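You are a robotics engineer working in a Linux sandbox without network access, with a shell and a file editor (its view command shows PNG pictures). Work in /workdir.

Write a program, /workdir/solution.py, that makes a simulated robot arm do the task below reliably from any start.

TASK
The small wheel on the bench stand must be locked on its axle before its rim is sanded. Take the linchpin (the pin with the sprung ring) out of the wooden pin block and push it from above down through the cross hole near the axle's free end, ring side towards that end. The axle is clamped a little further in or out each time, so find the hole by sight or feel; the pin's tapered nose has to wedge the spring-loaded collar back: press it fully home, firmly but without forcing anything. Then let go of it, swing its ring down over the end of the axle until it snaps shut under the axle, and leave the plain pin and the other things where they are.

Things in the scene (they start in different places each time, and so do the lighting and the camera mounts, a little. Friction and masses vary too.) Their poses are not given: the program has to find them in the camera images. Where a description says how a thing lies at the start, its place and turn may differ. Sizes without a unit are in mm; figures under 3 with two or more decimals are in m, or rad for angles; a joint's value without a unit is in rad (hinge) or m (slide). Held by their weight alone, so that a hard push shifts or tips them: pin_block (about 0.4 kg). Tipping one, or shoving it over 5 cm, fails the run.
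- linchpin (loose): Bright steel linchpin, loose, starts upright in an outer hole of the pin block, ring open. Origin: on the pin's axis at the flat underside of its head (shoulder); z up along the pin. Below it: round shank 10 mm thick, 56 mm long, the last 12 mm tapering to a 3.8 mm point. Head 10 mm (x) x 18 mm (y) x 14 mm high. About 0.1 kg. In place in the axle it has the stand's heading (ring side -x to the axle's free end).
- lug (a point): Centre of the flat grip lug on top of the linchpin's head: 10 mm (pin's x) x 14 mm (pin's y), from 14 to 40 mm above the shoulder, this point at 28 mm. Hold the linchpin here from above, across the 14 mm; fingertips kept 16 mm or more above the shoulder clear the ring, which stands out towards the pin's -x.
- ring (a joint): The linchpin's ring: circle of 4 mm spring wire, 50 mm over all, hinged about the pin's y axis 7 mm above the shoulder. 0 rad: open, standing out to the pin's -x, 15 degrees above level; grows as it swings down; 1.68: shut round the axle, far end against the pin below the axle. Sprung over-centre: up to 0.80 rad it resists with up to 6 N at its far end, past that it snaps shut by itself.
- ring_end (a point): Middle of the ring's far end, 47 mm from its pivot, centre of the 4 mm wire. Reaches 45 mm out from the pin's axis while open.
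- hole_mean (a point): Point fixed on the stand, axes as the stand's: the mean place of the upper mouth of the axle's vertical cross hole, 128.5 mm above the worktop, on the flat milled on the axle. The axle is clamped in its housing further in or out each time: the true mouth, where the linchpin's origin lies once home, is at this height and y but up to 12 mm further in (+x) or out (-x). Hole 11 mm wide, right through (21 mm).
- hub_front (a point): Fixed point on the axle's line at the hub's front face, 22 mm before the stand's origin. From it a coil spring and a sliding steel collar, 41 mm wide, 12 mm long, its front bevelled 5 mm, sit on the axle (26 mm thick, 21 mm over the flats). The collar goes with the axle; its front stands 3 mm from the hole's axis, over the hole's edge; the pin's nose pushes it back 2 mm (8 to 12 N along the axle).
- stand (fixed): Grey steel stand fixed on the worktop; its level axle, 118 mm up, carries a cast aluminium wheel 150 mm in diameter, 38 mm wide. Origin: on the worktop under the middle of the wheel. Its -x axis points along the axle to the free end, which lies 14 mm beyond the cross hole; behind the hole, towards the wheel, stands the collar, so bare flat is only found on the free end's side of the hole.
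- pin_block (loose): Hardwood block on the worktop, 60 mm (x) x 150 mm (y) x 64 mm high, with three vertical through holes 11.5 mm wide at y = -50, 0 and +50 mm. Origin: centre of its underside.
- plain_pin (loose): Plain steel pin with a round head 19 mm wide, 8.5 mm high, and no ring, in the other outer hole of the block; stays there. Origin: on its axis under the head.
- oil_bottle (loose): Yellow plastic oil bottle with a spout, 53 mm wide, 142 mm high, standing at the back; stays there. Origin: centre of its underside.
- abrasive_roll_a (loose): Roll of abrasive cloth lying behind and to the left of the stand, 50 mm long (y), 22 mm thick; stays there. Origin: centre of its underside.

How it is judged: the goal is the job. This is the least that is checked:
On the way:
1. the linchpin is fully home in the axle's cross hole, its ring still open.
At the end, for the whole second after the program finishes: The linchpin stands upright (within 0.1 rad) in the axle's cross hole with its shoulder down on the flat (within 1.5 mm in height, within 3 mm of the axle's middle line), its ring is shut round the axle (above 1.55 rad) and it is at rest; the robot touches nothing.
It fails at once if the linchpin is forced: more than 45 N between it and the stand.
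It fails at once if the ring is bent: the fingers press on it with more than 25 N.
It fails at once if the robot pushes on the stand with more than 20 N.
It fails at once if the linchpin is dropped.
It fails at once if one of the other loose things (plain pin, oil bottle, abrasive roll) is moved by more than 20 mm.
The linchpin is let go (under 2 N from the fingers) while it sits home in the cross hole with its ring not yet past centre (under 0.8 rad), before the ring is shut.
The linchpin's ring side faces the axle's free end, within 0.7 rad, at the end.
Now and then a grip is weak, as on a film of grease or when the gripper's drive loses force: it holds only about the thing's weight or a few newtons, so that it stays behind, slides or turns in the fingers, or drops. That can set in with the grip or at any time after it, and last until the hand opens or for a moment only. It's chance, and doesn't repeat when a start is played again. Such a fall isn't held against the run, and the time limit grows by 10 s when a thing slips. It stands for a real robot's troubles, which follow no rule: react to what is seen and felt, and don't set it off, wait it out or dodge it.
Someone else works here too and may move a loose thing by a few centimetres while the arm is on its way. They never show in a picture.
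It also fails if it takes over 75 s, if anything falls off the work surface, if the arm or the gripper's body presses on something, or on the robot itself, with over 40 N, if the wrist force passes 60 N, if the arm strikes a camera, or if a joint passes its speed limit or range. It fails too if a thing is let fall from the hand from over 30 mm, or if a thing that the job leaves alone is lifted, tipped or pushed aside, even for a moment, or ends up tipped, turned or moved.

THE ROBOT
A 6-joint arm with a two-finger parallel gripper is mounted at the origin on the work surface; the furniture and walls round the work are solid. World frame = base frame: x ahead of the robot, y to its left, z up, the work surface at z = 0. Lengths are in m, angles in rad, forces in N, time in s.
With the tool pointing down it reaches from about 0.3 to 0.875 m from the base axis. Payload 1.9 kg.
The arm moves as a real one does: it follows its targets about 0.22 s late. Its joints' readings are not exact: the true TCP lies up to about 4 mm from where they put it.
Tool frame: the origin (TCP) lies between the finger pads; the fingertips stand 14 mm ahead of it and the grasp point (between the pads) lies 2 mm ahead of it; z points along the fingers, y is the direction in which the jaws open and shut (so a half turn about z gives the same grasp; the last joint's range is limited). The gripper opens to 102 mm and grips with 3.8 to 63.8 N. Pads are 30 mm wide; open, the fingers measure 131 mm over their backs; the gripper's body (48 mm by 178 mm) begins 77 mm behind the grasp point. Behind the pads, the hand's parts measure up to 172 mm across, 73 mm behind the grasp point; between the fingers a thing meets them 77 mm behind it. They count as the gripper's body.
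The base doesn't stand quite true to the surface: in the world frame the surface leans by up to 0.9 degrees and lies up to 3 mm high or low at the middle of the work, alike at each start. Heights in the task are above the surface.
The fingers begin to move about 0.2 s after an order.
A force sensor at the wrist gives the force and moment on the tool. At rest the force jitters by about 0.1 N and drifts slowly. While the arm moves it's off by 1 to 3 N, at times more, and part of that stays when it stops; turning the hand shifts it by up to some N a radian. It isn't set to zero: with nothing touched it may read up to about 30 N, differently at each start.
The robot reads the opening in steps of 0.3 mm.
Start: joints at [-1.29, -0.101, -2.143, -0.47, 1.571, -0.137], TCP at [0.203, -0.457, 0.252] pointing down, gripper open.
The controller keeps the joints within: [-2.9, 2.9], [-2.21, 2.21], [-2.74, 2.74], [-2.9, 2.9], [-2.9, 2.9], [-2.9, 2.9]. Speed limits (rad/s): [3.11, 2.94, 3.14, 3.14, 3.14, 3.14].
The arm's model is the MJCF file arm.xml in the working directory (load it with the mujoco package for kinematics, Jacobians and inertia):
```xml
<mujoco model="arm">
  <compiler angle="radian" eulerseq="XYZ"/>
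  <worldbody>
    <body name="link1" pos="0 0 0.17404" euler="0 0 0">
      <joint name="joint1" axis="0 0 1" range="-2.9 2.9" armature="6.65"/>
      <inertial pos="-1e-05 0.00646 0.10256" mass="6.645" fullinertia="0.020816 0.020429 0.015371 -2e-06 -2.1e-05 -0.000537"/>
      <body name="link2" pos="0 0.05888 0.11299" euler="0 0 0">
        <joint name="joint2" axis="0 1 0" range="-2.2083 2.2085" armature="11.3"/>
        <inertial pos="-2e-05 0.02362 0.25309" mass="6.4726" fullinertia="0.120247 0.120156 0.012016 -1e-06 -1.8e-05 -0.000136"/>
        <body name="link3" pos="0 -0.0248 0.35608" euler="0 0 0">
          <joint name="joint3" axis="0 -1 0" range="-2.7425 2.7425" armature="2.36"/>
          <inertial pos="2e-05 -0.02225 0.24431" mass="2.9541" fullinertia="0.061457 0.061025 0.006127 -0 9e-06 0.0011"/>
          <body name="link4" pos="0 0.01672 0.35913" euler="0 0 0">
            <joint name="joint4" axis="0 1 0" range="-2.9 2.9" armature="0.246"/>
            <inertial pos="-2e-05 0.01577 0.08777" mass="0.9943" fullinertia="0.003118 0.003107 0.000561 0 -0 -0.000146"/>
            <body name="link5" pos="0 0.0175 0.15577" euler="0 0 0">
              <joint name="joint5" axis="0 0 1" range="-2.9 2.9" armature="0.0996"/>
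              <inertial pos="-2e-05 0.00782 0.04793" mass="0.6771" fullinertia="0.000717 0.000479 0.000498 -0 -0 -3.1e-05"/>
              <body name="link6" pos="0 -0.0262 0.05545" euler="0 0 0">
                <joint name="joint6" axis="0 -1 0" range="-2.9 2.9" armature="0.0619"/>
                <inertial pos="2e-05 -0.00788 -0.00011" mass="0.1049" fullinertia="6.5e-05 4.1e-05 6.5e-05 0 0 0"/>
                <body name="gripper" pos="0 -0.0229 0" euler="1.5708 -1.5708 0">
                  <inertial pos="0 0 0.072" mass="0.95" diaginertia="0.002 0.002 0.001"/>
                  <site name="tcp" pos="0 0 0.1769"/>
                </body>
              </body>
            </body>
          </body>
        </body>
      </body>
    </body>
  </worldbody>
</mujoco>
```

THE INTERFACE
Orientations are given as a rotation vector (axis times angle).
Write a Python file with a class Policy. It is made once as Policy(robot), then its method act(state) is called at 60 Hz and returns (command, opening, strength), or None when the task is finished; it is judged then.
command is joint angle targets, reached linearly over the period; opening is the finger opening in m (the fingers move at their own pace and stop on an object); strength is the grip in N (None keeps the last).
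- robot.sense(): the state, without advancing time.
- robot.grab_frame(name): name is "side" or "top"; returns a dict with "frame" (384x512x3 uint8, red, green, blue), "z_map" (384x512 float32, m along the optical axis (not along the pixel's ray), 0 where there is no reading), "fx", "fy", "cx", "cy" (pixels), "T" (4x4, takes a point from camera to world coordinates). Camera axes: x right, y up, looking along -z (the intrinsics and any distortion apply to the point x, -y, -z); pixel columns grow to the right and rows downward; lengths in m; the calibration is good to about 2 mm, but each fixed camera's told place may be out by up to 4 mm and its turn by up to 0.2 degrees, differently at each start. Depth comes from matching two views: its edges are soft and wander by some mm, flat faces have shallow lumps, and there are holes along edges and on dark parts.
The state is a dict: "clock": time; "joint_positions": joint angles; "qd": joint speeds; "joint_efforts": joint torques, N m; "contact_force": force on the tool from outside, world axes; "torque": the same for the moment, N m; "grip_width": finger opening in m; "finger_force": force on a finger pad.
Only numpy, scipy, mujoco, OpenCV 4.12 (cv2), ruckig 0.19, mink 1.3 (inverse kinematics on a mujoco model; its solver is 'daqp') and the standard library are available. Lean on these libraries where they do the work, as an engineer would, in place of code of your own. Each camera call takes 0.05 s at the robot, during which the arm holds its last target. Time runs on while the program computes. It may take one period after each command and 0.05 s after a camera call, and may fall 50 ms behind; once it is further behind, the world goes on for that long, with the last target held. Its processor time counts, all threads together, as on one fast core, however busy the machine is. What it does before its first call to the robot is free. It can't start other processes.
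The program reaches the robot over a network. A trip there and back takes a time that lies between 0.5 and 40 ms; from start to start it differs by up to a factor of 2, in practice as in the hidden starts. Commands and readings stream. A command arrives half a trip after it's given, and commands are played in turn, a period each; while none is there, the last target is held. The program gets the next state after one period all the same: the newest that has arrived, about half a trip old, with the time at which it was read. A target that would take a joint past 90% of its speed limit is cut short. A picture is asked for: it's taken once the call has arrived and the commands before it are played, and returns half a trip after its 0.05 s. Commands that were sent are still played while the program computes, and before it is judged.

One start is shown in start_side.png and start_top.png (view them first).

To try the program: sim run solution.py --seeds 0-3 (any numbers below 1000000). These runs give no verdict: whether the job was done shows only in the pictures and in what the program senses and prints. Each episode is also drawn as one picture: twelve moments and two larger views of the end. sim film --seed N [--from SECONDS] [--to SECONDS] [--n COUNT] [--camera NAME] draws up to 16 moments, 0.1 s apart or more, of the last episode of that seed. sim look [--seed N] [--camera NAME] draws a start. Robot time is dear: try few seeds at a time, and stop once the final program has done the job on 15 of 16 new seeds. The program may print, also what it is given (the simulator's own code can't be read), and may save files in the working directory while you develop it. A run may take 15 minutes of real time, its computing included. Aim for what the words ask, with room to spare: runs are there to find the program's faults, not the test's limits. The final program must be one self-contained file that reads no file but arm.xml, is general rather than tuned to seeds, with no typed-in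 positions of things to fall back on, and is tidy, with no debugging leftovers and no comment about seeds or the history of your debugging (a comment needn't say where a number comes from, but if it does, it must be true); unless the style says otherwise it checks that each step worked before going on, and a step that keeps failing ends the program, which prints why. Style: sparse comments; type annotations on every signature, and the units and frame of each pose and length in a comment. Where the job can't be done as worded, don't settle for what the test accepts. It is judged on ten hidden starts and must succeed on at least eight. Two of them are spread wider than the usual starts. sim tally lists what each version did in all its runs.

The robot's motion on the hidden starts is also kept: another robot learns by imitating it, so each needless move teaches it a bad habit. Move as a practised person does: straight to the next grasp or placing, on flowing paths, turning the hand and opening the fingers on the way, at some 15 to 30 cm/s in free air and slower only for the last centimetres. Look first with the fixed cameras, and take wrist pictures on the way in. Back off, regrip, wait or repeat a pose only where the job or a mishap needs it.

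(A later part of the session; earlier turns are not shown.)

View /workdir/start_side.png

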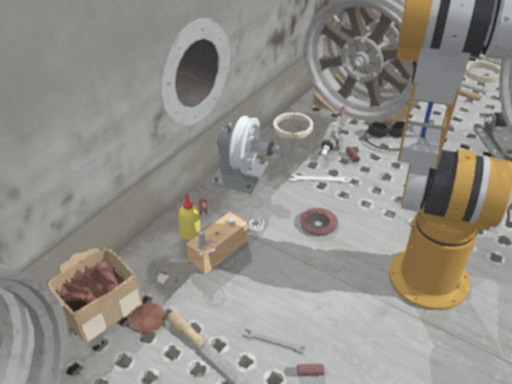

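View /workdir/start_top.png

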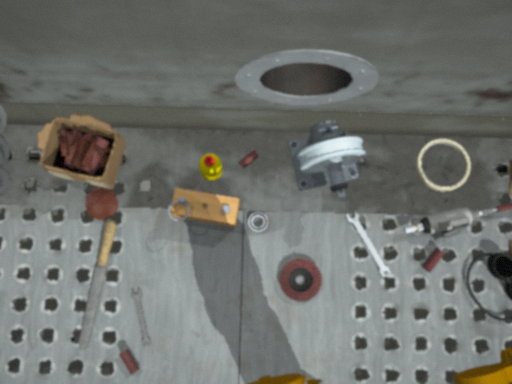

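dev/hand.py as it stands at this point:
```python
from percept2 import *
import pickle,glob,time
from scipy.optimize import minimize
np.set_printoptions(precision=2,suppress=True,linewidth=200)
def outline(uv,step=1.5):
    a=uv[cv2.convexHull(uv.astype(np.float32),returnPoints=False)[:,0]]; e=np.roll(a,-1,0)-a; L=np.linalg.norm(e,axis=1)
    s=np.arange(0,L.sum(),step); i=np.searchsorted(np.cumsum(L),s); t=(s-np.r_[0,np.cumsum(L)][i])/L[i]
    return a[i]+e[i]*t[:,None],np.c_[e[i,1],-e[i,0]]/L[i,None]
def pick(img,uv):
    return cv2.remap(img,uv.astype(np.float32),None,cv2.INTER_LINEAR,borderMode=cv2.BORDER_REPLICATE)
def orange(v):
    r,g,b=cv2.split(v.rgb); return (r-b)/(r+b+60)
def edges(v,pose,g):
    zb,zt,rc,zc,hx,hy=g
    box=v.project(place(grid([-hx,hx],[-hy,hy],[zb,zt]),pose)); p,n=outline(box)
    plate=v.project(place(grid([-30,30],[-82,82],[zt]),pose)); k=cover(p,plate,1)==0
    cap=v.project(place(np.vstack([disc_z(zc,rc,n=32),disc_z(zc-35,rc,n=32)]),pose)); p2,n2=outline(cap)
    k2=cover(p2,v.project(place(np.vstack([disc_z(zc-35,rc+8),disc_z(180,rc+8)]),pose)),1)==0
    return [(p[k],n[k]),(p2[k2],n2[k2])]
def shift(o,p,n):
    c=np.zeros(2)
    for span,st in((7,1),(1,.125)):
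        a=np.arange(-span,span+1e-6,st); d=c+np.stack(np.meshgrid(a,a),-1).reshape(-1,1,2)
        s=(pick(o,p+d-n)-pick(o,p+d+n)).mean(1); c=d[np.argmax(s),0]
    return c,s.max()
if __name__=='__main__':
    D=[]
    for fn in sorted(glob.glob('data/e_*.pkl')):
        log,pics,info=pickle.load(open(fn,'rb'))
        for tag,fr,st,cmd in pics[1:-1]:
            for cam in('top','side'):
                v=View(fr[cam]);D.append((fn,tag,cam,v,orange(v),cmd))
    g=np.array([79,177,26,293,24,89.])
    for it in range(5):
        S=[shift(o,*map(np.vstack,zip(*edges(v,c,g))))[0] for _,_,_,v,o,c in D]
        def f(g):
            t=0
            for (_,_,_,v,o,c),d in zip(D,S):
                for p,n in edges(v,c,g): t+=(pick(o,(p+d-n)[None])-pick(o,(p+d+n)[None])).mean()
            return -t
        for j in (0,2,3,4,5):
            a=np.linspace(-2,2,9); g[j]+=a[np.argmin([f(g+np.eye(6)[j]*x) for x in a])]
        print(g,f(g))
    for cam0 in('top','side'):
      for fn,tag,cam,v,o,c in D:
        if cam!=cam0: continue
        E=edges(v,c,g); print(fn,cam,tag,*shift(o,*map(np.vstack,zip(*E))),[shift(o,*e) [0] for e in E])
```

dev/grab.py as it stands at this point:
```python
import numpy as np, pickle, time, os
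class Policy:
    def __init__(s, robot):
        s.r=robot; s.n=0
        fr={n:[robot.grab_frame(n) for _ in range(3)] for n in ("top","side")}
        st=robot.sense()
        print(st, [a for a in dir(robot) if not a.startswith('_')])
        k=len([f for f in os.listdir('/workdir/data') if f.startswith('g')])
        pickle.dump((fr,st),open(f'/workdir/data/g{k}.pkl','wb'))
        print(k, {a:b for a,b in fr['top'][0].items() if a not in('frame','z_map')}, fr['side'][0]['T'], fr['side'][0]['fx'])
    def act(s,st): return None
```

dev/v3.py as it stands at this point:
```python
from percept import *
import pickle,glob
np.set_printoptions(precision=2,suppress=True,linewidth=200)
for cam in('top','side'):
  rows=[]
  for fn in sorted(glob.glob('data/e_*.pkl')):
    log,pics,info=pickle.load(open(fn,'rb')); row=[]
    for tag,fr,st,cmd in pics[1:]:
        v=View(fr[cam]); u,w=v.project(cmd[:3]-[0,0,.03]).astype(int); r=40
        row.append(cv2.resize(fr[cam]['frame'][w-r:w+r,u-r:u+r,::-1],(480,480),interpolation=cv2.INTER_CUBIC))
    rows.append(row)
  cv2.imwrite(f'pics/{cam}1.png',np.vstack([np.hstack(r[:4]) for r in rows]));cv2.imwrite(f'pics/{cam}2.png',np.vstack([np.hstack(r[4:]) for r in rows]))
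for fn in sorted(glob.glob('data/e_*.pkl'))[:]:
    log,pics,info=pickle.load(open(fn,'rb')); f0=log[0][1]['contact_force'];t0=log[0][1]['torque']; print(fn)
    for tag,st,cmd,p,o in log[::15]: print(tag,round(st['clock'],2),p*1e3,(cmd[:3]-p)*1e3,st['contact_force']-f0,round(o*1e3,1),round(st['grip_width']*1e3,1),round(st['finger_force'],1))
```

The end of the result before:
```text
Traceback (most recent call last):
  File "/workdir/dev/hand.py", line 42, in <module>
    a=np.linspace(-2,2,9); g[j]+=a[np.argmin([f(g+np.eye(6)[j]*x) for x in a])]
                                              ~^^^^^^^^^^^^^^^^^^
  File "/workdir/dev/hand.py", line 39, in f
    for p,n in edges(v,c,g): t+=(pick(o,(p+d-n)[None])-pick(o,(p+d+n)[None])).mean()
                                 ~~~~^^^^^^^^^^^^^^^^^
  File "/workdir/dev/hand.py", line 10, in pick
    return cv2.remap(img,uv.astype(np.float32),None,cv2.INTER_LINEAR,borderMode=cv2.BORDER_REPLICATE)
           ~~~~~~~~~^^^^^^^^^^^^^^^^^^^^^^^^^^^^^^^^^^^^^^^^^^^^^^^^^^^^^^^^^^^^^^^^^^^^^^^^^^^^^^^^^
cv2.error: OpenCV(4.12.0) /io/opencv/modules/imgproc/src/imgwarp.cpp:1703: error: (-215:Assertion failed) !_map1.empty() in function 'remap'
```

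```bash
cd /workdir; sed -i 's/disc_z(zc-35,rc+8),disc_z(180,rc+8)/disc_z(zc-35,rc+2),disc_z(180,rc+8)/' dev/hand.py; python dev/hand.py
```

```text
[ 80.5 177.   25.  291.5  23.5  89. ] -17.86562
[ 80.5 177.   25.  291.5  23.   88.5] -18.02585
[ 80.5 177.   25.  291.5  23.   88.5] -18.054918
[ 80.5 177.   25.  291.5  23.   88.5] -18.054918
[ 80.5 177.   25.  291.5  23.   88.5] -18.054918
data/e_-0.0536.pkl top high [-2.    0.12] 0.35880035 [array([-2.  , -0.38]), array([-1.38,  0.62])]
data/e_-0.0536.pkl top hover [-2.62 -0.25] 0.36463702 [array([-2.75, -0.5 ]), array([-2.12,  0.12])]
data/e_-0.0536.pkl top around [-2.75  0.  ] 0.3554617 [array([-2.75, -0.38]), array([-2.  ,  0.25])]
data/e_-0.0536.pkl top gripped [-2.62  0.12] 0.36077937 [array([-2.62, -0.25]), array([-2.25,  0.38])]
data/e_-0.0536.pkl top lifted [-2.62 -0.12] 0.36867353 [array([-2.75, -0.38]), array([-2.12,  0.25])]
data/e_-0.0536.pkl top over [-2.12  0.25] 0.25707218 [array([-1.88,  0.25]), array([-2.62,  0.25])]
data/e_-0.0536.pkl top above [-1.62 -0.12] 0.24345714 [array([-1.38, -0.5 ]), array([-2.12,  0.62])]
data/e_-0.0773.pkl top high [-0.5 -4. ] 0.23210952 [array([-1.38, -3.25]), array([ 0.5 , -3.62])]
data/e_-0.0773.pkl top hover [-1.12 -4.12] 0.23240612 [array([-1.75, -3.88]), array([ 0.  , -3.88])]
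data/e_-0.0773.pkl top around [-1.   -3.88] 0.21438925 [array([-1.75, -3.5 ]), array([-0.25, -3.5 ])]
data/e_-0.0773.pkl top gripped [-0.88 -3.75] 0.21747637 [array([-1.38, -3.75]), array([-0.25, -3.38])]
data/e_-0.0773.pkl top lifted [-1.   -3.88] 0.23328322 [array([-1.62, -3.5 ]), array([-0.38, -3.62])]
data/e_-0.0773.pkl top over [-0.12 -3.25] 0.2464743 [array([-0.25, -3.25]), array([ 1., -3.])]
data/e_-0.0773.pkl top above [ 0.62 -3.25] 0.23538403 [array([ 0.5, -3. ]), array([ 0.62, -3.88])]
data/e_-0.1199.pkl top high [-0.25 -3.62] 0.20696124 [array([-0.38, -3.5 ]), array([ 0.12, -3.88])]
data/e_-0.1199.pkl top hover [-1.   -3.62] 0.20405234 [array([-1.25, -3.75]), array([-0.38, -3.38])]
data/e_-0.1199.pkl top around [-0.88 -3.38] 0.21000049 [array([-1.12, -3.5 ]), array([-0.25, -3.25])]
data/e_-0.1199.pkl top gripped [-0.88 -3.25] 0.20950595 [array([-1.  , -3.25]), array([-0.25, -3.12])]
data/e_-0.1199.pkl top lifted [-1.   -3.38] 0.206173 [array([-1.12, -3.38]), array([-0.5 , -3.38])]
data/e_-0.1199.pkl top over [ 0.75 -2.88] 0.27584827 [array([ 0.62, -2.75]), array([ 0.75, -3.12])]
data/e_-0.1199.pkl top above [ 1.62 -2.75] 0.26630417 [array([ 1.5 , -2.75]), array([ 1.75, -2.88])]
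data/e_-0.0536.pkl side high [ 0.38 -2.  ] 0.16589946 [array([ 0.38, -1.88]), array([ 0.5 , -2.38])]
data/e_-0.0536.pkl side hover [-0.12 -2.  ] 0.1585151 [array([ 0.  , -1.75]), array([-0.5 , -2.12])]
data/e_-0.0536.pkl side around [-0.12 -2.  ] 0.15023334 [array([ 0.  , -1.88]), array([-0.75, -2.12])]
data/e_-0.0536.pkl side gripped [ 0.12 -2.  ] 0.15078434 [array([ 0.12, -2.  ]), array([-0.75, -2.12])]
data/e_-0.0536.pkl side lifted [ 0.  -1.5] 0.15791377 [array([ 0.12, -1.38]), array([-0.5 , -1.75])]
data/e_-0.0536.pkl side over [ 0.25 -0.88] 0.124321915 [array([ 0.25, -0.88]), array([ 2.75, -7.38])]
data/e_-0.0536.pkl side above [ 0.25 -1.38] 0.14903276 [array([ 0.25, -1.25]), array([ 0.25, -8.  ])]
data/e_-0.0773.pkl side high [-3.38  0.12] 0.17066279 [array([-3.25,  0.38]), array([-3.88, -0.62])]
data/e_-0.0773.pkl side hover [-4.12  0.25] 0.15890203 [array([-4. ,  0.5]), array([-4.5,  0. ])]
data/e_-0.0773.pkl side around [-4.12  0.38] 0.15529877 [array([-4.12,  0.62]), array([-4.38, -0.12])]
data/e_-0.0773.pkl side gripped [-4.    0.62] 0.15720569 [array([-4.  ,  0.75]), array([-4.25,  0.  ])]
data/e_-0.0773.pkl side lifted [-3.88  0.88] 0.16656436 [array([-3.75,  1.  ]), array([-4.38,  0.25])]
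data/e_-0.0773.pkl side over [-3.25  1.12] 0.12014773 [array([-3.38,  1.12]), array([-0.62, -7.88])]
data/e_-0.0773.pkl side above [-3.5   1.25] 0.1374369 [array([-3.38,  1.12]), array([-2.62, -8.  ])]
data/e_-0.1199.pkl side high [-0.38  1.5 ] 0.16402197 [array([-0.25,  1.5 ]), array([-1. ,  1.5])]
data/e_-0.1199.pkl side hover [-1.    1.75] 0.14954732 [array([-0.88,  1.88]), array([-1.75,  1.75])]
data/e_-0.1199.pkl side around [-1.    1.88] 0.14770636 [array([-0.88,  2.  ]), array([-1.38,  1.75])]
data/e_-0.1199.pkl side gripped [-1.  2.] 0.15234521 [array([-0.88,  2.  ]), array([-1.38,  1.88])]
data/e_-0.1199.pkl side lifted [-0.75  2.25] 0.16222319 [array([-0.62,  2.25]), array([-1.38,  2.38])]
data/e_-0.1199.pkl side over [-0.62  2.12] 0.11210313 [array([-0.62,  2.12]), array([ 5.88, -7.75])]
data/e_-0.1199.pkl side above [-0.62  2.12] 0.122412756 [array([-0.25,  2.12]), array([1.88, 7.88])]
```

```bash
cd /workdir; cat > solution.py <<'E'
"""Move the linchpin from its block into the axle's cross hole and snap its ring shut.

Lengths are in m, angles in rad and forces in N, except for literals scaled by MM.
A pose is (x, y, z, yaw) in the world frame. A shape is an (n, 3) array in its thing's frame.
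"""
from __future__ import annotations

from collections import deque
from dataclasses import dataclass
from typing import Any, Callable, Generator

import cv2
import mink
import mujoco
import numpy as np
import ruckig
from numpy.typing import ArrayLike
from scipy.optimize import least_squares
from scipy.spatial.transform import Rotation

Array = np.ndarray
Steps = Generator[None, None, Any]

MM = 1e-3
DT = 1 / 60
PIN_LENGTH = 56 * MM    # shoulder to point
GRIP_HEIGHT = 35 * MM   # TCP above the pin's shoulder when it is held
FINGERTIP = 14 * MM     # fingertips below the TCP
HOVER = 36 * MM         # rise above the grasp, or of the pin's point above the flat, for a look
GRIP_FORCE = 60.0


class Failure(Exception):
    """A step cannot be completed."""


# ---------------------------------------------------------------- geometry

def rot_z(yaw: float) -> Array:
    c, s = np.cos(yaw), np.sin(yaw)
    return np.array([[c, -s, 0], [s, c, 0], [0, 0, 1]])


def wrap(angle: float) -> float:
    return (angle + np.pi) % (2 * np.pi) - np.pi


def place(shape: Array, pose: Array) -> Array:
    """World points (..., n, 3) of a shape at poses (..., 4)."""
    c, s = np.cos(pose[..., 3:]), np.sin(pose[..., 3:])
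    x, y, z = shape.T
    return np.stack([c * x - s * y + pose[..., 0:1], s * x + c * y + pose[..., 1:2],
                     z + pose[..., 2:3]], -1)


def offset(pose: Array, x: float = 0.0, y: float = 0.0, z: float = 0.0) -> Array:
    """The pose shifted by x, y, z (m) along its own axes."""
    return np.r_[pose[:3] + rot_z(pose[3]) @ (x, y, z), pose[3]]


def lattice(*axes: ArrayLike) -> Array:
    return np.stack(np.meshgrid(*axes, indexing="ij"), -1).reshape(-1, len(axes))


def grid(xs: ArrayLike, ys: ArrayLike, zs: ArrayLike) -> Array:
    """Shape of all combinations of coordinates given in mm."""
    return lattice(xs, ys, zs) * MM


def circle(axis: int, centre: ArrayLike, radius: float, count: int = 16) -> Array:
    """Shape of a circle about a frame axis; centre and radius in mm."""
    a = np.linspace(0, 2 * np.pi, count, endpoint=False)
    return (np.roll(np.c_[0 * a, np.cos(a), np.sin(a)], axis, 1) * radius + centre) * MM


def span(half: float, step: float) -> Array:
    n = round(half / step)
    return np.arange(-n, n + 1) * step


def ring_shape(angle: float) -> Array:
    """The ring's wire in the pin's frame at a hinge angle."""
    flat = circle(2, (-24, 0, 0), 23, 24)
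    return Rotation.from_euler("y", np.radians(15) - angle).apply(flat) + (0, 0, 7 * MM)


def axle_section(x: float) -> Array:
    """The milled axle's section x mm from the hole, in the hole's frame."""
    section = circle(0, (x, 0, -10.5), 13, 24)
    section[:, 2] = np.clip(section[:, 2], -21 * MM, 0)
    return section


# Convex parts in the frame of the hole's mouth, back to front, each with a rough grey level.
AXLE_PARTS = [
    (np.vstack([circle(0, (x, 0, -10.5), 16) for x in (15, 34)]), 150),
    (np.vstack([circle(0, (x, 0, -10.5), 20.5) for x in (8, 15)]), 65),
    (np.vstack([circle(0, (8, 0, -10.5), 20.5), circle(0, (3, 0, -10.5), 15.5)]), 55),
    (np.vstack([axle_section(3), axle_section(-14)]), 110),
    (axle_section(-14), 90),
    (grid([-14, 3], [-8.5, 8.5], [0]), 200),
    (np.minimum(circle(2, (0, 0, 0), 5.5), 3 * MM), 55),
]
BLOCK = grid([-30, 30], [-75, 75], [0, 64])
# The hand as the cameras see it: origin at the TCP, z up.
HAND_BODY = grid([-23, 23], [-88.5, 88.5], [80.5, 177])
HAND_PLATE = grid([-23, 23], [-82, 82], [177])
WRIST = np.vstack([circle(2, (0, 0, z), 38) for z in (180, 292)])
FINGERS = grid([-18, 18], [-42, 42], [-16, 80])


# ---------------------------------------------------------------- pictures

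def pick(image: Array, pixels: Array) -> Array:
    """Bilinear samples of a one-channel image at pixels (..., n, 2)."""
    flat = pixels.astype(np.float32).reshape(-1, pixels.shape[-2], 2)
    rows = [cv2.remap(image, flat[i:i + 30000], None, cv2.INTER_LINEAR, borderMode=cv2.BORDER_REPLICATE)
            for i in range(0, len(flat), 30000)]
    return np.vstack(rows).reshape(pixels.shape[:-1])


def hull(pixels: Array) -> tuple[Array, Array, Array]:
    """Corner indices, edge vectors and outward normals of the pixels' convex hull."""
    index = cv2.convexHull(pixels.astype(np.float32), returnPoints=False)[:, 0]
    edge = np.roll(pixels[index], -1, 0) - pixels[index]
    return index, edge, edge[:, ::-1] * (1, -1) / (np.linalg.norm(edge, axis=1)[:, None] + 1e-9)


class View:
    """One colour and depth picture."""

    def __init__(self, frame: dict[str, Any]) -> None:
        self.rgb = frame["frame"].astype(np.float32)
        self.depth = frame["z_map"]
        self.axes, self.eye = frame["T"][:3, :3], frame["T"][:3, 3]  # camera to world, m
        self.focal = np.array([frame["fx"], -frame["fy"]])
        self.centre = np.array([frame["cx"], frame["cy"]])
        red, green, blue = cv2.split(self.rgb)
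        self.grey = (red + green + blue) / 3
        self.warmth = (red - blue) / (red + blue + 60)  # hardly changed by shadows

    def project(self, points: Array) -> Array:
        """Pixels of world points (m)."""
        local = (points - self.eye) @ self.axes
        return self.centre - self.focal * local[..., :2] / local[..., 2:]

    def rays(self, pixels: Array) -> Array:
        """World directions through pixels, of unit length along the optical axis."""
        return ((pixels - self.centre) / self.focal) @ self.axes[:, :2].T - self.axes[:, 2]

    def cloud(self) -> Array:
        """World point (m) of each pixel, NaN where there is no reading."""
        depth = np.where(self.depth > 0, self.depth, cv2.medianBlur(self.depth, 5))
        pixels = np.dstack(np.indices(depth.shape)[::-1])
        return self.eye + self.rays(pixels) * np.where(depth > 0, depth, np.nan)[..., None]

    def sample(self, image: Array, shape: Array, poses: Array) -> Array:
        return pick(image, self.project(place(shape, poses)))

    def outside(self, pixels: Array, solid: Array) -> Array:
        """How far (pixels) each pixel lies outside the outline of a convex solid (world, m)."""
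        corners = self.project(solid)
        index, _, normal = hull(corners)
        return (pixels @ normal.T - (normal * corners[index]).sum(1)).max(1)

    def outline(self, shape: Array, pose: Array, hidden_by: list[Array], step: float) -> tuple[Array, Array]:
        """Shape points about `step` pixels apart on its visible outline, and their image normals."""
        index, edge, normal = hull(self.project(place(shape, pose)))
        length = np.linalg.norm(edge, axis=1)
        along = np.arange(step / 2, length.sum(), step)
        side = np.searchsorted(np.cumsum(length), along)
        share = ((np.cumsum(length)[side] - along) / length[side])[:, None]
        points = shape[index][side] * share + shape[np.roll(index, -1)][side] * (1 - share)
        pixels = self.project(place(points, pose))
        seen = np.ones(len(points), bool)
        for solid in hidden_by:
            seen &= self.outside(pixels, solid) > 1
        return points[seen], normal[side][seen]

    def edge(self, pixels: Array, normals: Array, reach: float = 1.0) -> Array:
        """Fall in warmth across outline pixels."""
        return pick(self.warmth, pixels - reach * normals) - pick(self.warmth, pixels + reach * normals)


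def best(candidates: Array, score: Callable[[Array], Array]) -> tuple[Array, float]:
    scores = score(candidates)
    return candidates[np.argmax(scores)], float(scores.max())


def fit_worktop(points: Array) -> Array:
    """Plane (a, b, c) with z = a x + b y + c through the world points (m) on the worktop."""
    radius = np.hypot(points[:, 0], points[:, 1])
    points = points[(abs(points[:, 2]) < 0.025) & (radius > 0.25) & (radius < 0.7) & (points[:, 0] > 0.15)]
    design = np.c_[points[:, :2], np.ones(len(points))]
    keep = np.ones(len(points), bool)
    for _ in range(6):
        plane = np.linalg.lstsq(design[keep], points[keep, 2], rcond=None)[0]
        keep = abs(points[:, 2] - design @ plane) < 7 * MM
    return plane


def standing_poses(points: Array, plane: Array, yaws: Array) -> Array:
    """Poses on the worktop under world points (m), thinned to an 8 mm grid."""
    xy = np.unique(np.round(points[:, :2] / (8 * MM)), axis=0) * 8 * MM
    if not len(xy):
        raise Failure("the top picture shows nothing like the stand or the pin block")
    xyz = np.c_[xy, xy @ plane[:2] + plane[2]]
    return np.c_[np.repeat(xyz, len(yaws), 0), np.tile(yaws, len(xy))]


def find_stand(view: View, cloud: Array, height: Array, plane: Array) -> Array:
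    """The stand's pose: roughly from the heights, then its heading from the wheel's rims."""
    y = np.linspace(-55, 55, 7)
    tread = np.vstack([np.c_[x + 0 * y, y, 118 + np.sqrt(75 ** 2 - y ** 2)] for x in (-10, 10)]) * MM
    axle = grid([-35, -45, -55, -65], [-5, 5], [133])
    air = np.vstack([grid([-32, 32], [-45, -30, 30, 45], [175]), grid([-55, -70], [-30, 30], [125]),
                     grid([0], [-88, 88], [125])])

    def by_height(poses: Array) -> Array:
        solid = sum(np.exp(-((view.sample(height, part, poses) - part[:, 2]) / 0.02) ** 2).mean(-1)
                    for part in (tread, axle))
        return (solid + np.clip((air[:, 2] - view.sample(height, air, poses)) / 0.04, 0, 1).mean(-1)) / 3

    crown = (abs(height - 0.19) < 0.015) & (cv2.dilate(height, np.ones((9, 9))) < 0.215)
    pose, score = best(standing_poses(cloud[crown], plane, span(np.pi, 0.15)), by_height)
    if score < 0.55:
        raise Failure("the stand was not found")

    a = np.linspace(-1, 1, 25)
    rim = np.c_[0 * a, 75 * np.sin(a), 118 + 75 * np.cos(a)] * MM
    grey = cv2.GaussianBlur(view.grey, (0, 0), 0.6)

    def by_rims(poses: Array) -> Array:
        return sum(np.clip(view.sample(grey, rim + (side * 17.5 * MM, 0, 0), poses)
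                           - view.sample(grey, rim + (side * 21.5 * MM, 0, 0), poses), -40, 40).mean(-1)
                   for side in (-1, 1))

    steps = lattice(span(10 * MM, MM), [0], [0], span(0.24, 0.01))
    return best(np.c_[place(steps[:, :3], pose), pose[3] + steps[:, 3]], by_rims)[0]


def spot_hole(view: View, around: Array, reach: tuple[float, float]) -> Array:
    """Pose of the hole's mouth within `reach` (m, its x and y) of a guess: bright flat, dark collar."""
    flat = grid([-11, -8], [-5, 0, 5], [0])
    spring = grid([21, 25], [-5, 0, 5], [5])
    dark = np.vstack([grid([9, 12], [-12, -6, 0, 6, 12], [8]), grid([-1, 1], [0], [0]), grid([5], [-14, 14], [0])])

    def contrast(poses: Array) -> Array:
        return sum(weight * view.sample(view.grey, part, poses).mean(-1)
                   for part, weight in ((flat, 1), (spring, 0.5), (dark, -1.5)))

    spots = place(lattice(span(reach[0], MM), span(reach[1], MM), [0]), around)
    pose, score = best(np.c_[spots, np.full(len(spots), around[3])], contrast)
    if score < 30:
        raise Failure("the axle's end was not found")
    return pose


def fit_hole(view: View, pose: Array) -> Array:
    """Refine the x, y of the hole's pose by drawing the axle's end and comparing it with the picture."""
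    corners = view.project(place(np.vstack([shape for shape, _ in AXLE_PARTS]), pose))
    (u0, v0), (u1, v1) = corners.min(0).astype(int) - 5, corners.max(0).astype(int) + 7
    image = view.rgb[v0:v1, u0:u1]
    pixels = lattice(np.arange(v0, v1), np.arange(u0, u1))[:, ::-1]
    tones = np.array([[tone] for _, tone in AXLE_PARTS])

    def layers(shift: Array) -> Array:
        free, shares = np.ones(len(pixels)), []
        for shape, _ in AXLE_PARTS[::-1]:
            solid = place(shape, pose) + np.r_[shift * MM, 0]
            cover = np.clip(0.5 - view.outside(pixels, solid), 0, 1)
            shares.append(cover * free)
            free = free * (1 - cover)
        stack = np.stack(shares[::-1] + [free], -1).reshape(*image.shape[:2], -1)
        return cv2.GaussianBlur(stack, (0, 0), 0.9, borderType=cv2.BORDER_REPLICATE)

    def residual(shift: Array, backdrop: Array, weight: Array) -> Array:
        shares = layers(shift)
        wanted = (image - shares[..., -1:] * backdrop).reshape(-1, 3) * weight
        design = shares[..., :-1].reshape(len(wanted), -1) * weight
        colours = np.linalg.solve(design.T @ design + 0.05 * np.eye(len(tones)), design.T @ wanted + 0.05 * tones)
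        return (wanted - design @ colours)[weight[:, 0] > 0].ravel()

    shift = np.zeros(2)  # mm, world
    for _ in range(2):
        free = layers(shift)[..., -1:]
        around = np.dstack([image, np.ones_like(free)]) * (free > 0.95)
        spread = cv2.GaussianBlur(around, (0, 0), 1.2) + 0.01 * cv2.GaussianBlur(around, (0, 0), 5)
        backdrop = spread[..., :3] / (spread[..., 3:] + 1e-9)
        weight = np.clip(1.5 - 1.6 * free, 0, 1).reshape(-1, 1)
        shift = least_squares(residual, shift, args=(backdrop, weight), loss="soft_l1", f_scale=8, max_nfev=4).x
    return pose + np.r_[shift * MM, 0, 0]


def spot_block(view: View, cloud: Array, height: Array, plane: Array) -> Array:
    """Rough pose of the pin block: a wood-coloured rectangle at its height."""
    red, green, blue = cv2.split(view.rgb)
    wood = np.clip((view.warmth - 0.04) / 0.14, 0, 1) * (green > 0.6 * red) * (blue > 0.18 * red)
    top = cv2.GaussianBlur(wood * (abs(height - 0.064) < 0.018), (0, 0), 3)
    inside = grid([-22, 0, 22], [-66, -25, 25, 66], [64])
    beside = np.vstack([grid([-48, 48], [-50, 0, 50], [64]), grid([-15, 15], [-92, 92], [64])])
    pose, score = best(standing_poses(cloud[(top > 0.6) & (height > 0)], plane, span(np.pi / 2, 0.15)),
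                       lambda poses: view.sample(top, inside, poses).mean(-1)
                       - view.sample(wood, beside, poses).mean(-1))
    if score < 0.25:
        raise Failure("the pin block was not found")
    return pose


def fit_block(view: View, pose: Array, reach: float, turn: float, hidden_by: list[Array]) -> tuple[Array, float]:
    """The block's pose within `reach` (m) and `turn` of a guess, by its outline, and that outline's contrast."""
    for step in (6 * MM, 2 * MM, 0.5 * MM):
        points, normals = view.outline(BLOCK, pose, hidden_by if step < 6 * MM else [], 4)
        if len(points) < 10:
            return pose, 0.0

        def contrast(poses: Array) -> Array:
            fall = view.edge(view.project(place(points, poses)), normals, max(1.0, step / (3 * MM)))
            return np.clip(fall, -0.02, 0.15).mean(-1)

        steps = lattice(span(reach, step), span(reach, step), [0], span(turn, step * 15))
        pose, score = best(pose + steps, contrast)
        reach, turn = step, step * 15
    return pose, score


def find_pin(view: View, block: Array) -> Array:
    """The linchpin's pose: the outer hole and heading at which a thin bright ring shows."""
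    blue = view.rgb[..., 2]
    ridge = np.sqrt(cv2.morphologyEx(blue, cv2.MORPH_TOPHAT, np.ones((5, 5))))
    yaws = span(np.pi, 0.02)
    holes = place(grid([0], [-50, 50], [64]), block)
    pose, score = best(np.c_[np.repeat(holes, len(yaws), 0), np.tile(yaws, 2)],
                       lambda poses: view.sample(ridge, ring_shape(0), poses).mean(-1))
    if score < 2.5:
        raise Failure("the linchpin was not found in the block")
    return pose


def arm_solids(hand: Array) -> list[Array]:
    """World points (m) bounding the wrist and the link behind it, for a hand pose."""
    link = grid([-230, 0], [-40, 40], [190, 262])
    return [place(WRIST, hand), place(link, np.r_[hand[:3], np.arctan2(hand[1], hand[0])])]


def hand_shift(view: View, hand: Array) -> Array:
    """Pixels from where the joints put the hand to where the picture shows it."""
    hidden_by = arm_solids(hand)
    margin = place(HAND_PLATE * (1.1, 0.97, 1), hand)
    body, out = view.outline(HAND_BODY, hand, hidden_by + [margin], 1.5)
    plate, away = view.outline(HAND_PLATE, hand, hidden_by, 1.5)
    bordered = view.outside(view.project(place(plate, hand)) + 2 * away, place(HAND_BODY, hand)) < 0
    pixels = view.project(place(np.vstack([body, plate[bordered]]), hand))
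    normals = np.vstack([out, -away[bordered]])
    shift = np.zeros(2)
    for reach, step in ((8, 1), (1, 0.125)):
        shift, score = best(shift + lattice(span(reach, step), span(reach, step)),
                            lambda shifts: view.edge(pixels + shifts[:, None], normals).mean(-1))
    if score < 0.04:
        raise Failure("the hand was not found in a picture")
    return shift


def triangulate(views: list[View], points: list[Array], shifts: list[Array]) -> Array:
    """Where the arm's readings (m) place a point that each view saw on the ray through its own estimate."""
    rows, ends = [], []
    for view, point, shift in zip(views, points, shifts):
        ray = view.rays(view.project(point) - shift)
        across = np.eye(3) - np.outer(ray, ray) / (ray @ ray)
        rows.append(across)
        ends.append(across @ view.eye)
    weights = np.repeat([2.0, 1.0], 3)  # the top view is the finer one
    return np.linalg.lstsq(np.vstack(rows) * weights[:, None], np.hstack(ends) * weights, rcond=None)[0]


@dataclass
class Scene:
    """What the fixed cameras show. Pairs are (top, side): each camera's own idea of a pose."""
    plane: Array
    stand: Array
    holes: list[Array]
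    blocks: list[Array]
    pin_in_block: Array  # pose in the block's frame
    tall: Array          # world points (m) high enough to meet the hand's body

    def pins(self) -> list[Array]:
        return [offset(block, *self.pin_in_block[:3]) + (0, 0, 0, self.pin_in_block[3]) for block in self.blocks]


def survey(top: View, side: View) -> Scene:
    cloud = top.cloud()
    plane = fit_worktop(np.vstack([cloud[::4, ::4].reshape(-1, 3), side.cloud()[::4, ::4].reshape(-1, 3)]))
    height = np.nan_to_num(cloud[..., 2] - cloud[..., :2] @ plane[:2] - plane[2]).astype(np.float32)
    stand = find_stand(top, cloud, height, plane)
    hole = fit_hole(top, spot_hole(top, offset(stand, -75 * MM, 0, 128.5 * MM), (25 * MM, 14 * MM)))
    hole_side = fit_hole(side, spot_hole(side, hole, (20 * MM, 24 * MM)))
    block = fit_block(top, spot_block(top, cloud, height, plane), 12 * MM, 0.18, [])[0]
    block_side = fit_block(side, block, 24 * MM, 0.0, [])[0]
    pin = find_pin(top, block)
    pin_in_block = np.r_[(pin - block)[:3] @ rot_z(block[3]), wrap(pin[3] - block[3])]
    return Scene(plane, stand, [hole, hole_side], [block, block_side], pin_in_block,
                 cloud[(height > 0.16) & (height < 0.4)])


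# ---------------------------------------------------------------- motion

@dataclass
class Leg:
    """A straight, jerk-limited change of pose. Legs that run together add up to a curve."""
    change: Array
    length: float
    profile: ruckig.Trajectory
    time: float = 0.0

    def left(self) -> float:
        return self.profile.duration - self.time

    def done(self) -> float:
        return self.profile.at_time(min(self.time, self.profile.duration))[0][0] / self.length


class Arm:
    """Pose commands for the downward-pointing TCP, and its readings."""

    def __init__(self) -> None:
        self.model = mujoco.MjModel.from_xml_path("arm.xml")
        self.data = mujoco.MjData(self.model)
        self.config = mink.Configuration(self.model)
        self.task = mink.FrameTask("tcp", "site", position_cost=1.0, orientation_cost=0.3)
        self.limits = [mink.ConfigurationLimit(self.model)]
        self.lean = Rotation.identity()
        self.wanted_lean = np.zeros(3)
        self.legs: list[Leg] = []
        self.forces: deque[Array] = deque(maxlen=12)
        self.zero = np.zeros(3)
        self.opening, self.strength = 0.1, GRIP_FORCE

    def start(self, state: dict[str, Any]) -> None:
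        self.read(state)
        self.config.update(state["joint_positions"])
        self.target = self.pose.copy()

    def pose_of(self, state: dict[str, Any]) -> Array:
        self.data.qpos[:] = state["joint_positions"]
        mujoco.mj_kinematics(self.model, self.data)
        axes = self.data.site("tcp").xmat.reshape(3, 3)
        return np.r_[self.data.site("tcp").xpos, np.arctan2(axes[1, 0], axes[0, 0])]

    def read(self, state: dict[str, Any]) -> None:
        self.pose = self.pose_of(state)
        self.width = state["grip_width"]
        self.squeeze = state["finger_force"]
        self.forces.append(np.array(state["contact_force"]))

    def tare(self) -> None:
        self.zero = np.mean(self.forces, 0)

    def force(self) -> Array:
        """Force on the tool since the last tare, world axes."""
        return np.mean(list(self.forces)[-3:], 0) - self.zero

    def goal(self) -> Array:
        return self.target + sum(leg.change * (1 - leg.done()) for leg in self.legs)

    def move(self, goal: Array, speed: float, accel: float = 1.0) -> Leg:
        """Start a leg from the end of the running ones to a pose; speed in m/s, accel in m/s^2."""
        change = goal - self.goal()
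        change[3] = wrap(change[3])
        length = max(np.linalg.norm(change[:3]), 0.2 * abs(change[3]), 1e-5)
        request = ruckig.InputParameter(1)
        request.target_position = [length]
        request.max_velocity, request.max_acceleration, request.max_jerk = [speed], [accel], [6 * accel]
        profile = ruckig.Trajectory(1)
        ruckig.Ruckig(1).calculate(request, profile)
        self.legs.append(Leg(change, length, profile))
        return self.legs[-1]

    def halt(self) -> None:
        self.legs = []

    def command(self) -> tuple[Array, float, float]:
        for leg in self.legs:
            before = leg.done()
            leg.time += DT
            self.target = self.target + leg.change * (leg.done() - before)
        self.legs = [leg for leg in self.legs if leg.left() > 0]
        self.lean = Rotation.from_rotvec(0.97 * self.lean.as_rotvec() + 0.03 * self.wanted_lean)
        axes = self.lean.as_matrix() @ rot_z(self.target[3]) @ np.diag([1.0, -1.0, -1.0])
        self.task.set_target(mink.SE3.from_rotation_and_translation(mink.SO3.from_matrix(axes), self.target[:3]))
        for _ in range(2):
            velocity = mink.solve_ik(self.config, [self.task], DT, "daqp", 1e-9, limits=self.limits)
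            self.config.integrate_inplace(velocity, DT)
        return self.config.q.copy(), self.opening, self.strength


def wait(condition: Callable[[], bool], timeout: float = 8.0) -> Steps:
    """Run until the condition holds or `timeout` s have passed; returns whether it held."""
    for _ in range(round(timeout / DT)):
        if condition():
            return True
        yield
    return False


def pause(seconds: float) -> Steps:
    yield from wait(lambda: False, seconds)


# ---------------------------------------------------------------- the job

class Policy:
    def __init__(self, robot: Any) -> None:
        self.robot = robot
        self.arm = Arm()
        self.arm.start(robot.sense())
        self.steps = self.job()

    def act(self, state: dict[str, Any]) -> tuple[Array, float, float] | None:
        self.arm.read(state)
        try:
            next(self.steps)
        except StopIteration:
            return None
        except Failure as failure:
            print(f"Stopped: {failure}")
            return None
        return self.arm.command()

    def job(self) -> Steps:
        self.scene = survey(*(View(self.robot.grab_frame(name)) for name in ("top", "side")))
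        self.arm.wanted_lean = np.array([self.scene.plane[1], -self.scene.plane[0], 0])
        yield from self.approach_pin()
        yield from self.grasp_pin()
        yield from self.carry_pin()
        yield from self.insert_pin()
        yield from self.release_pin()
        yield from self.shut_ring()

    def look(self) -> Steps:
        """Pictures from both cameras as the arm arrives, and the hand's pixel shift in each."""
        arm = self.arm
        yield from wait(lambda: not arm.legs and np.all(abs(arm.pose - arm.target)[:3] < (1.5 * MM, 1.5 * MM, 4 * MM)))
        views, shifts = [], []
        for name in ("top", "side"):
            frame = self.robot.grab_frame(name)
            hand = arm.pose_of(self.robot.sense())
            views.append(View(frame))
            shifts.append(hand_shift(views[-1], hand))
        return views, shifts

    def grasp_pose(self, pin: Array) -> Array:
        """TCP pose on the lug, turned a little off the pin's heading if the hand would meet the wall."""
        for turn in sorted(span(0.4, 0.05), key=abs):
            local = abs((self.scene.tall - pin[:3]) @ rot_z(pin[3] + turn))
            if np.sum((local[:, 0] < 34 * MM) & (local[:, 1] < 99 * MM)) < 5:
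                return pin + (0, 0, GRIP_HEIGHT, turn)
        return pin + (0, 0, GRIP_HEIGHT, 0)

    def approach_pin(self) -> Steps:
        arm = self.arm
        hover = offset(self.grasp_pose(self.scene.pins()[0]), z=HOVER)
        arm.opening = 40 * MM
        across = arm.move(np.r_[hover[:2], self.scene.stand[2] + 0.245, hover[3]], 0.3, 0.8)
        yield from wait(lambda: across.left() < 0.65)
        arm.move(hover, 0.2, 0.8)

    def follow_block(self, side: View) -> None:
        """Update the block's pose if it has been moved since it was last seen."""
        hand, (seen_top, seen_side) = self.arm.pose, self.scene.blocks
        hidden_by = arm_solids(hand) + [place(HAND_BODY * 1.05, hand), place(FINGERS, hand)]
        now, score = fit_block(side, seen_side, 6 * MM, 0.0, hidden_by)
        if np.linalg.norm((now - seen_side)[:2]) < 2.5 * MM and score > 0.05:
            return
        now, score = fit_block(side, seen_side, 72 * MM, 0.45, hidden_by)
        if score < 0.04:
            raise Failure("the pin block is no longer to be seen")
        self.scene.blocks = [seen_top + now - seen_side, now]

    def grasp_pin(self) -> Steps:
        arm = self.arm
        views, shifts = yield from self.look()
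        self.follow_block(views[1])
        pins = self.scene.pins()
        self.pin = np.r_[triangulate(views, [pin[:3] for pin in pins], shifts), pins[0][3]]
        grasp = self.grasp_pose(self.pin)
        arm.tare()
        across = arm.move(np.r_[grasp[:2], arm.target[2], grasp[3]], 0.15)
        yield from wait(lambda: across.length * (1 - across.done()) < 10 * MM)
        arm.move(grasp, 0.1, 0.6)
        yield from wait(lambda: not arm.legs)
        arm.opening = 0.0
        yield from wait(lambda: arm.squeeze > 0.8 * GRIP_FORCE, 1.0)
        if not 12 * MM < arm.width < 15.5 * MM:
            raise Failure("the lug is not between the fingers")

    def carry_pin(self) -> Steps:
        arm, stand = self.arm, self.scene.stand
        hover = offset(self.scene.holes[0], z=GRIP_HEIGHT + PIN_LENGTH + HOVER)
        rise = hover[2] - arm.target[2]
        lift = arm.move(arm.target + np.r_[arm.lean.apply([0, 0, rise]), 0], 0.22, 0.7)
        yield from wait(lambda: lift.length * (1 - lift.done()) < 55 * MM)
        start, end = ((pose - stand)[:3] @ rot_z(stand[3]) for pose in (arm.target, hover))
        beside = 110 * MM  # clear of the wheel, along the stand's y
        if end[0] + (start[0] - end[0]) * beside / max(abs(start[1]), beside) > -50 * MM:
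            round_wheel = arm.move(offset(hover, y=np.sign(start[1]) * beside), 0.25, 0.8)
            yield from wait(lambda: round_wheel.left() < 0.42)
        arm.move(hover, 0.28, 0.8)
        yield

    def insert_pin(self) -> Steps:
        arm = self.arm
        views, shifts = yield from self.look()
        holes = self.scene.holes
        self.hole = np.r_[triangulate(views, [hole[:3] for hole in holes], shifts), holes[0][3]]
        if arm.width < 12 * MM:
            raise Failure("the linchpin is no longer in the hand")
        mouth = offset(self.hole, x=-0.7 * MM, z=GRIP_HEIGHT + PIN_LENGTH)
        arm.tare()
        arm.move(offset(mouth, z=8 * MM), 0.08, 0.5)
        yield from wait(lambda: arm.legs[0].left() < 0.15)
        down = arm.lean.apply([0, 0, -1.0])
        speed, held = 0.0, 0
        for _ in range(600):
            force, depth, sent = arm.force(), mouth[2] - arm.pose[2], mouth[2] - arm.target[2]
            limit = 28.0 if depth < 50 * MM else 22.0
            wanted = min(0.5 * MM * (limit - force[2]), 14 * MM)
            if depth > 14 * MM and sent < 50 * MM and force[2] < 18:
                wanted = 40 * MM
            speed += np.clip(wanted - speed, -0.6 * DT, 0.3 * DT)
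            arm.target[:3] += down * speed * DT
            arm.target[:2] += 0.4 * MM * DT * (force[:2] - np.clip(force[:2], -1, 1))
            held = held + 1 if depth > 52 * MM and force[2] > 17 else 0
            if held > 6:
                return
            yield
        raise Failure("the linchpin does not go home")

    def release_pin(self) -> Steps:
        arm = self.arm
        arm.opening = 26 * MM
        arm.move(np.r_[arm.target[:2], (arm.target[2] + arm.pose[2]) / 2, arm.target[3]], 0.02)
        if not (yield from wait(lambda: arm.width > 17 * MM, 1.5)):
            raise Failure("the fingers do not open")

    def shut_ring(self) -> Steps:
        arm = self.arm
        above = offset(self.hole, x=-39 * MM, z=FINGERTIP + 29 * MM)
        rise = arm.move(np.r_[arm.target[:2], above[2:]], 0.1)
        yield from wait(lambda: rise.done() > 0.25)
        back = arm.move(above, 0.15)
        yield from wait(lambda: back.done() > 0.5)
        arm.opening = 6 * MM
        yield from wait(lambda: back.done() > 0.9)
        arm.tare()
        arm.move(offset(self.hole, x=-39 * MM, z=FINGERTIP - 24 * MM), 0.06, 0.5)
        yield from wait(lambda: not arm.legs)
        yield from pause(0.3)
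        arm.move(offset(above, x=-15 * MM, z=30 * MM), 0.2)
        yield from wait(lambda: not arm.legs)
        yield from pause(0.3)
E
cat > dev/tail.py <<'E'

import pickle as _pk, os as _os, time as _tm
_Base=Policy
class _Rec:
    def __init__(s,r,o): s.r=r;s.o=o
    def sense(s): return s.r.sense()
    def grab_frame(s,n):
        f=s.r.grab_frame(n); s.o.pics.append((n,f,s.r.sense())); return f
class Policy(_Base):
    def __init__(s,robot):
        s.pics=[];s.log=[]; super().__init__(_Rec(robot,s)); s.last=None; s.file=None
    def where(s):
        g=s.steps;n=[]
        while g is not None and hasattr(g,'gi_code'):
            n.append(g.gi_code.co_name); g=g.gi_yieldfrom
        return '/'.join(x for x in n[1:] if x not in('wait','pause'))
    def dump(s):
        ex={k:v for k,v in s.__dict__.items() if isinstance(v,np.ndarray)}
        if hasattr(s,'scene'): ex.update(s.scene.__dict__)
        if s.file is None:
            s.file='/workdir/data/r_%.4f.pkl'%(s.pics[0][1]['T'][0,3]+s.pics[0][1]['T'][1,3]*10); print('FILE',s.file)
        _pk.dump((s.log,s.pics,ex),open(s.file,'wb'))
    def act(s,st):
        try: out=super().act(st)
        except Exception: s.dump(); raise
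        w=s.where()
        s.log.append((w,st,s.arm.target.copy(),s.arm.pose.copy(),s.arm.force(),s.arm.opening))
        if w!=s.last and 'look' not in w: print(f"{st['clock']:.1f} {w} w={st['grip_width']*1e3:.1f} ff={st['finger_force']:.0f}",end=' | '); s.last=w
        if out is None:
            s.pics+=[(n,s.robot.r.grab_frame(n),st) for n in('top','side')]; s.dump()
        return out
E
cat > dev/t_survey.py <<'E'
import sys; sys.path.insert(0,'.')
from solution import *
import pickle,glob,time
np.set_printoptions(precision=2,suppress=True,linewidth=200)
for k in range(8):
    fr,st=pickle.load(open(f'data/g{k}.pkl','rb')); t=time.time(); s=survey(View(fr['top'][0]),View(fr['side'][0]))
    print(k,round(time.time()-t,2),s.holes[0]*1e3,(s.holes[1]-s.holes[0])*1e3,s.blocks[0]*1e3,(s.blocks[1]-s.blocks[0])*1e3,s.pin_in_block)
for fn in sorted(glob.glob('data/e_*.pkl')):
    log,pics,info=pickle.load(open(fn,'rb')); s=survey(View(pics[0][1]['top']),View(pics[0][1]['side'])); print(fn)
    for tag,fr,st,cmd in pics[2:-1]:
        t=time.time();V=[View(fr[c]) for c in('top','side')]; sh=[hand_shift(v,cmd) for v in V]
        T=s.holes if tag in('over','above') else s.pins()
        p=triangulate(V,[x[:3] for x in T],sh); ref=info['hole'] if tag in('over','above') else info['pin']
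        hid=arm_solids(cmd) + [place(HAND_BODY * 1.05, cmd), place(FINGERS, cmd)]
        b,sc=fit_block(V[1],s.blocks[1],.006,0,hid);t1=time.time(); b2,sc2=fit_block(V[1],s.blocks[1]+[.03,-.02,0,.2],.072,.45,hid)
        print(' ',tag,*sh,(p-ref[:3])@rot_z(ref[3])*1e3,'miss',[v.project(p)-v.project(x[:3])+d for v,x,d in zip(V,T,sh)][1],(b-s.blocks[1])*1e3,round(sc,3),(b2-s.blocks[1])*1e3,round(t1-t,3),round(time.time()-t1,3))
E
OMP_NUM_THREADS=1 python dev/t_survey.py
```

```text
0 0.11 [480.42 -53.98 132.08 350.  ] [-1.19 -2.56  0.    0.  ] [ 446.5   230.5     1.96 -457.5 ] [-0.5 -5.5  0.  -7.5] [-0.   -0.05  0.06  0.06]
1 0.1 [ 498.31 -119.61  133.11 -360.  ] [-13.09  18.58   0.     0.  ] [502.  236.5   3.  105. ] [-12.    8.    0.   22.5] [ 0.    0.05  0.06 -0.27]
2 0.1 [ 450.46 -103.25  131.72   90.  ] [-0.67  3.5   0.    0.  ] [459.   279.5    1.56 -15.  ] [0.5 0.5 0.  7.5] [-0.    0.05  0.06 -0.  ]
3 0.09 [ 495.74  -77.09  127.6  -300.  ] [ 0.25 11.05  0.    0.  ] [ 510.5   245.5    -0.96 -457.5 ] [-1.5  4.   0.  -7.5] [-0.    0.05  0.06 -0.14]
4 0.1 [ 510.69  -41.98  135.76 -160.  ] [-3.88  9.83  0.    0.  ] [ 403.5  306.5    3.2 -487.5] [-0.5  1.   0.   0. ] [ 0.    0.05  0.06 -0.13]
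5 0.1 [ 430.66  -65.4   134.17 -130.  ] [-4.34 10.23  0.    0.  ] [601.5  151.5    6.11 -75.  ] [-1.5  5.   0.  -7.5] [-0.    0.05  0.06  0.21]
6 0.1 [ 511.01  -82.61  132.87 -310.  ] [ 0.26 11.18  0.    0.  ] [ 510.5   227.5     2.01 -555.  ] [  0.5   2.    0.  -45. ] [ 0.   -0.05  0.06  0.04]
7 0.1 [ 496.48  -20.23  133.24 -210.  ] [-4.46  8.29  0.    0.  ] [526.  313.    4.1 457.5] [-2.5  2.5  0.   7.5] [-0.   -0.05  0.06 -0.14]
data/e_-0.0536.pkl
  hover [-3.  0.] [-0.12 -1.5 ] [ 3.93 -4.36 -7.07] miss [-0.25 -0.04] [0. 0. 0. 0.] 0.09 [-0.   0.   0.  -2.5] 0.007 0.022
  around [-3.    0.38] [-0.25 -1.38] [ 4.59 -4.18 -6.94] miss [-0.57 -0.09] [0. 0. 0. 0.] 0.091 [-0.   0.   0.  -2.5] 0.007 0.016
  gripped [-2.88  0.38] [ 0.   -1.38] [ 4.51 -3.86 -6.78] miss [-0.42 -0.07] [0. 1. 0. 0.] 0.091 [-0.   1.   0.  -2.5] 0.007 0.018
  lifted [-3.    0.12] [ 0. -1.] [ 4.11 -4.37 -5.48] miss [-0.17 -0.03] [0.  0.  0.  7.5] 0.089 [-0.   0.   0.  12.5] 0.008 0.016
  over [-1.62  0.38] [ 0.12 -0.38] [-1.15 -4.15 -2.75] miss [-0.4  -0.06] [ 0.5 -0.5  0.   7.5] 0.09 [ 0.5 -0.5  0.   5. ] 0.008 0.016
  above [-1.12 -0.12] [ 0.25 -0.75] [-1.58 -2.72 -2.95] miss [-0.21 -0.03] [0.5 0.  0.  7.5] 0.09 [ 0.5  0.   0.  12.5] 0.007 0.016
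data/e_-0.0773.pkl
  hover [-1.75 -3.88] [-4.12  0.62] [-3.33 -6.55  0.16] miss [0.58 0.12] [ -0.5   0.5   0.  -15. ] 0.084 [ -0.5   0.5   0.  -10. ] 0.007 0.015
  around [-1.5  -3.88] [-4.25  0.75] [-3.79 -6.45  1.26] miss [0.4  0.08] [  0.   0.   0. -30.] 0.087 [  0.   0.   0. -25.] 0.007 0.014
  gripped [-1.38 -3.62] [-4.    0.88] [-3.54 -5.91  1.58] miss [0.4  0.08] [  0.5   1.5   0.  -45. ] 0.087 [  0.5   1.5   0.  -40. ] 0.007 0.015
  lifted [-1.62 -3.62] [-4.    1.12] [-3.15 -6.35  1.83] miss [0.54 0.11] [-0.5  1.5  0.  -7.5] 0.08 [ -0.5   1.5   0.  -10. ] 0.007 0.015
  over [-0.5  -2.62] [-3.38  1.62] [-5.56 -2.06  0.75] miss [0.8  0.13] [ 0.   1.   0.  -7.5] 0.08 [  0.   1.   0. -10.] 0.008 0.016
  above [ 0.5  -2.88] [-3.38  1.38] [-7.04 -0.06  1.86] miss [0.6 0.1] [0.  1.5 0.  0. ] 0.081 [ 0.   1.5  0.  -2.5] 0.008 0.015
data/e_-0.1199.pkl
  hover [-1.38 -3.25] [-1.    2.25] [-3.91 -2.49 -5.65] miss [-0.03 -0.  ] [ 0.  1.  0. 15.] 0.086 [ 0.5  0.   0.  27.5] 0.007 0.014
  around [-1.25 -3.  ] [-1.    2.38] [-3.54 -2.24 -5.19] miss [-0.23 -0.04] [ 1.  -0.5  0.  15. ] 0.083 [ 0.5  0.5  0.  12.5] 0.007 0.014
  gripped [-1.25 -2.75] [-1.    2.38] [-3.01 -2.14 -5.43] miss [-0.39 -0.07] [ 0.5  0.   0.  15. ] 0.086 [ 0.5  0.   0.  12.5] 0.007 0.014
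  lifted [-1.38 -2.88] [-0.75  2.62] [-3.15 -2.42 -4.88] miss [-0.03 -0.01] [ 0.   0.5  0.  15. ] 0.082 [ 0.   0.   0.  12.5] 0.008 0.014
  over [ 0.5 -2.5] [-0.62  3.25] [-5.26 -0.97 -3.5 ] miss [0.36 0.04] [0.  0.5 0.  0. ] 0.088 [0.  0.5 0.  5. ] 0.008 0.014
  above [ 1.38 -2.38] [-0.12  2.5 ] [-5.29  0.72 -5.32] miss [0.35 0.04] [ 0.   0.   0.  -7.5] 0.089 [  0.   0.   0. -10.] 0.008 0.014
```

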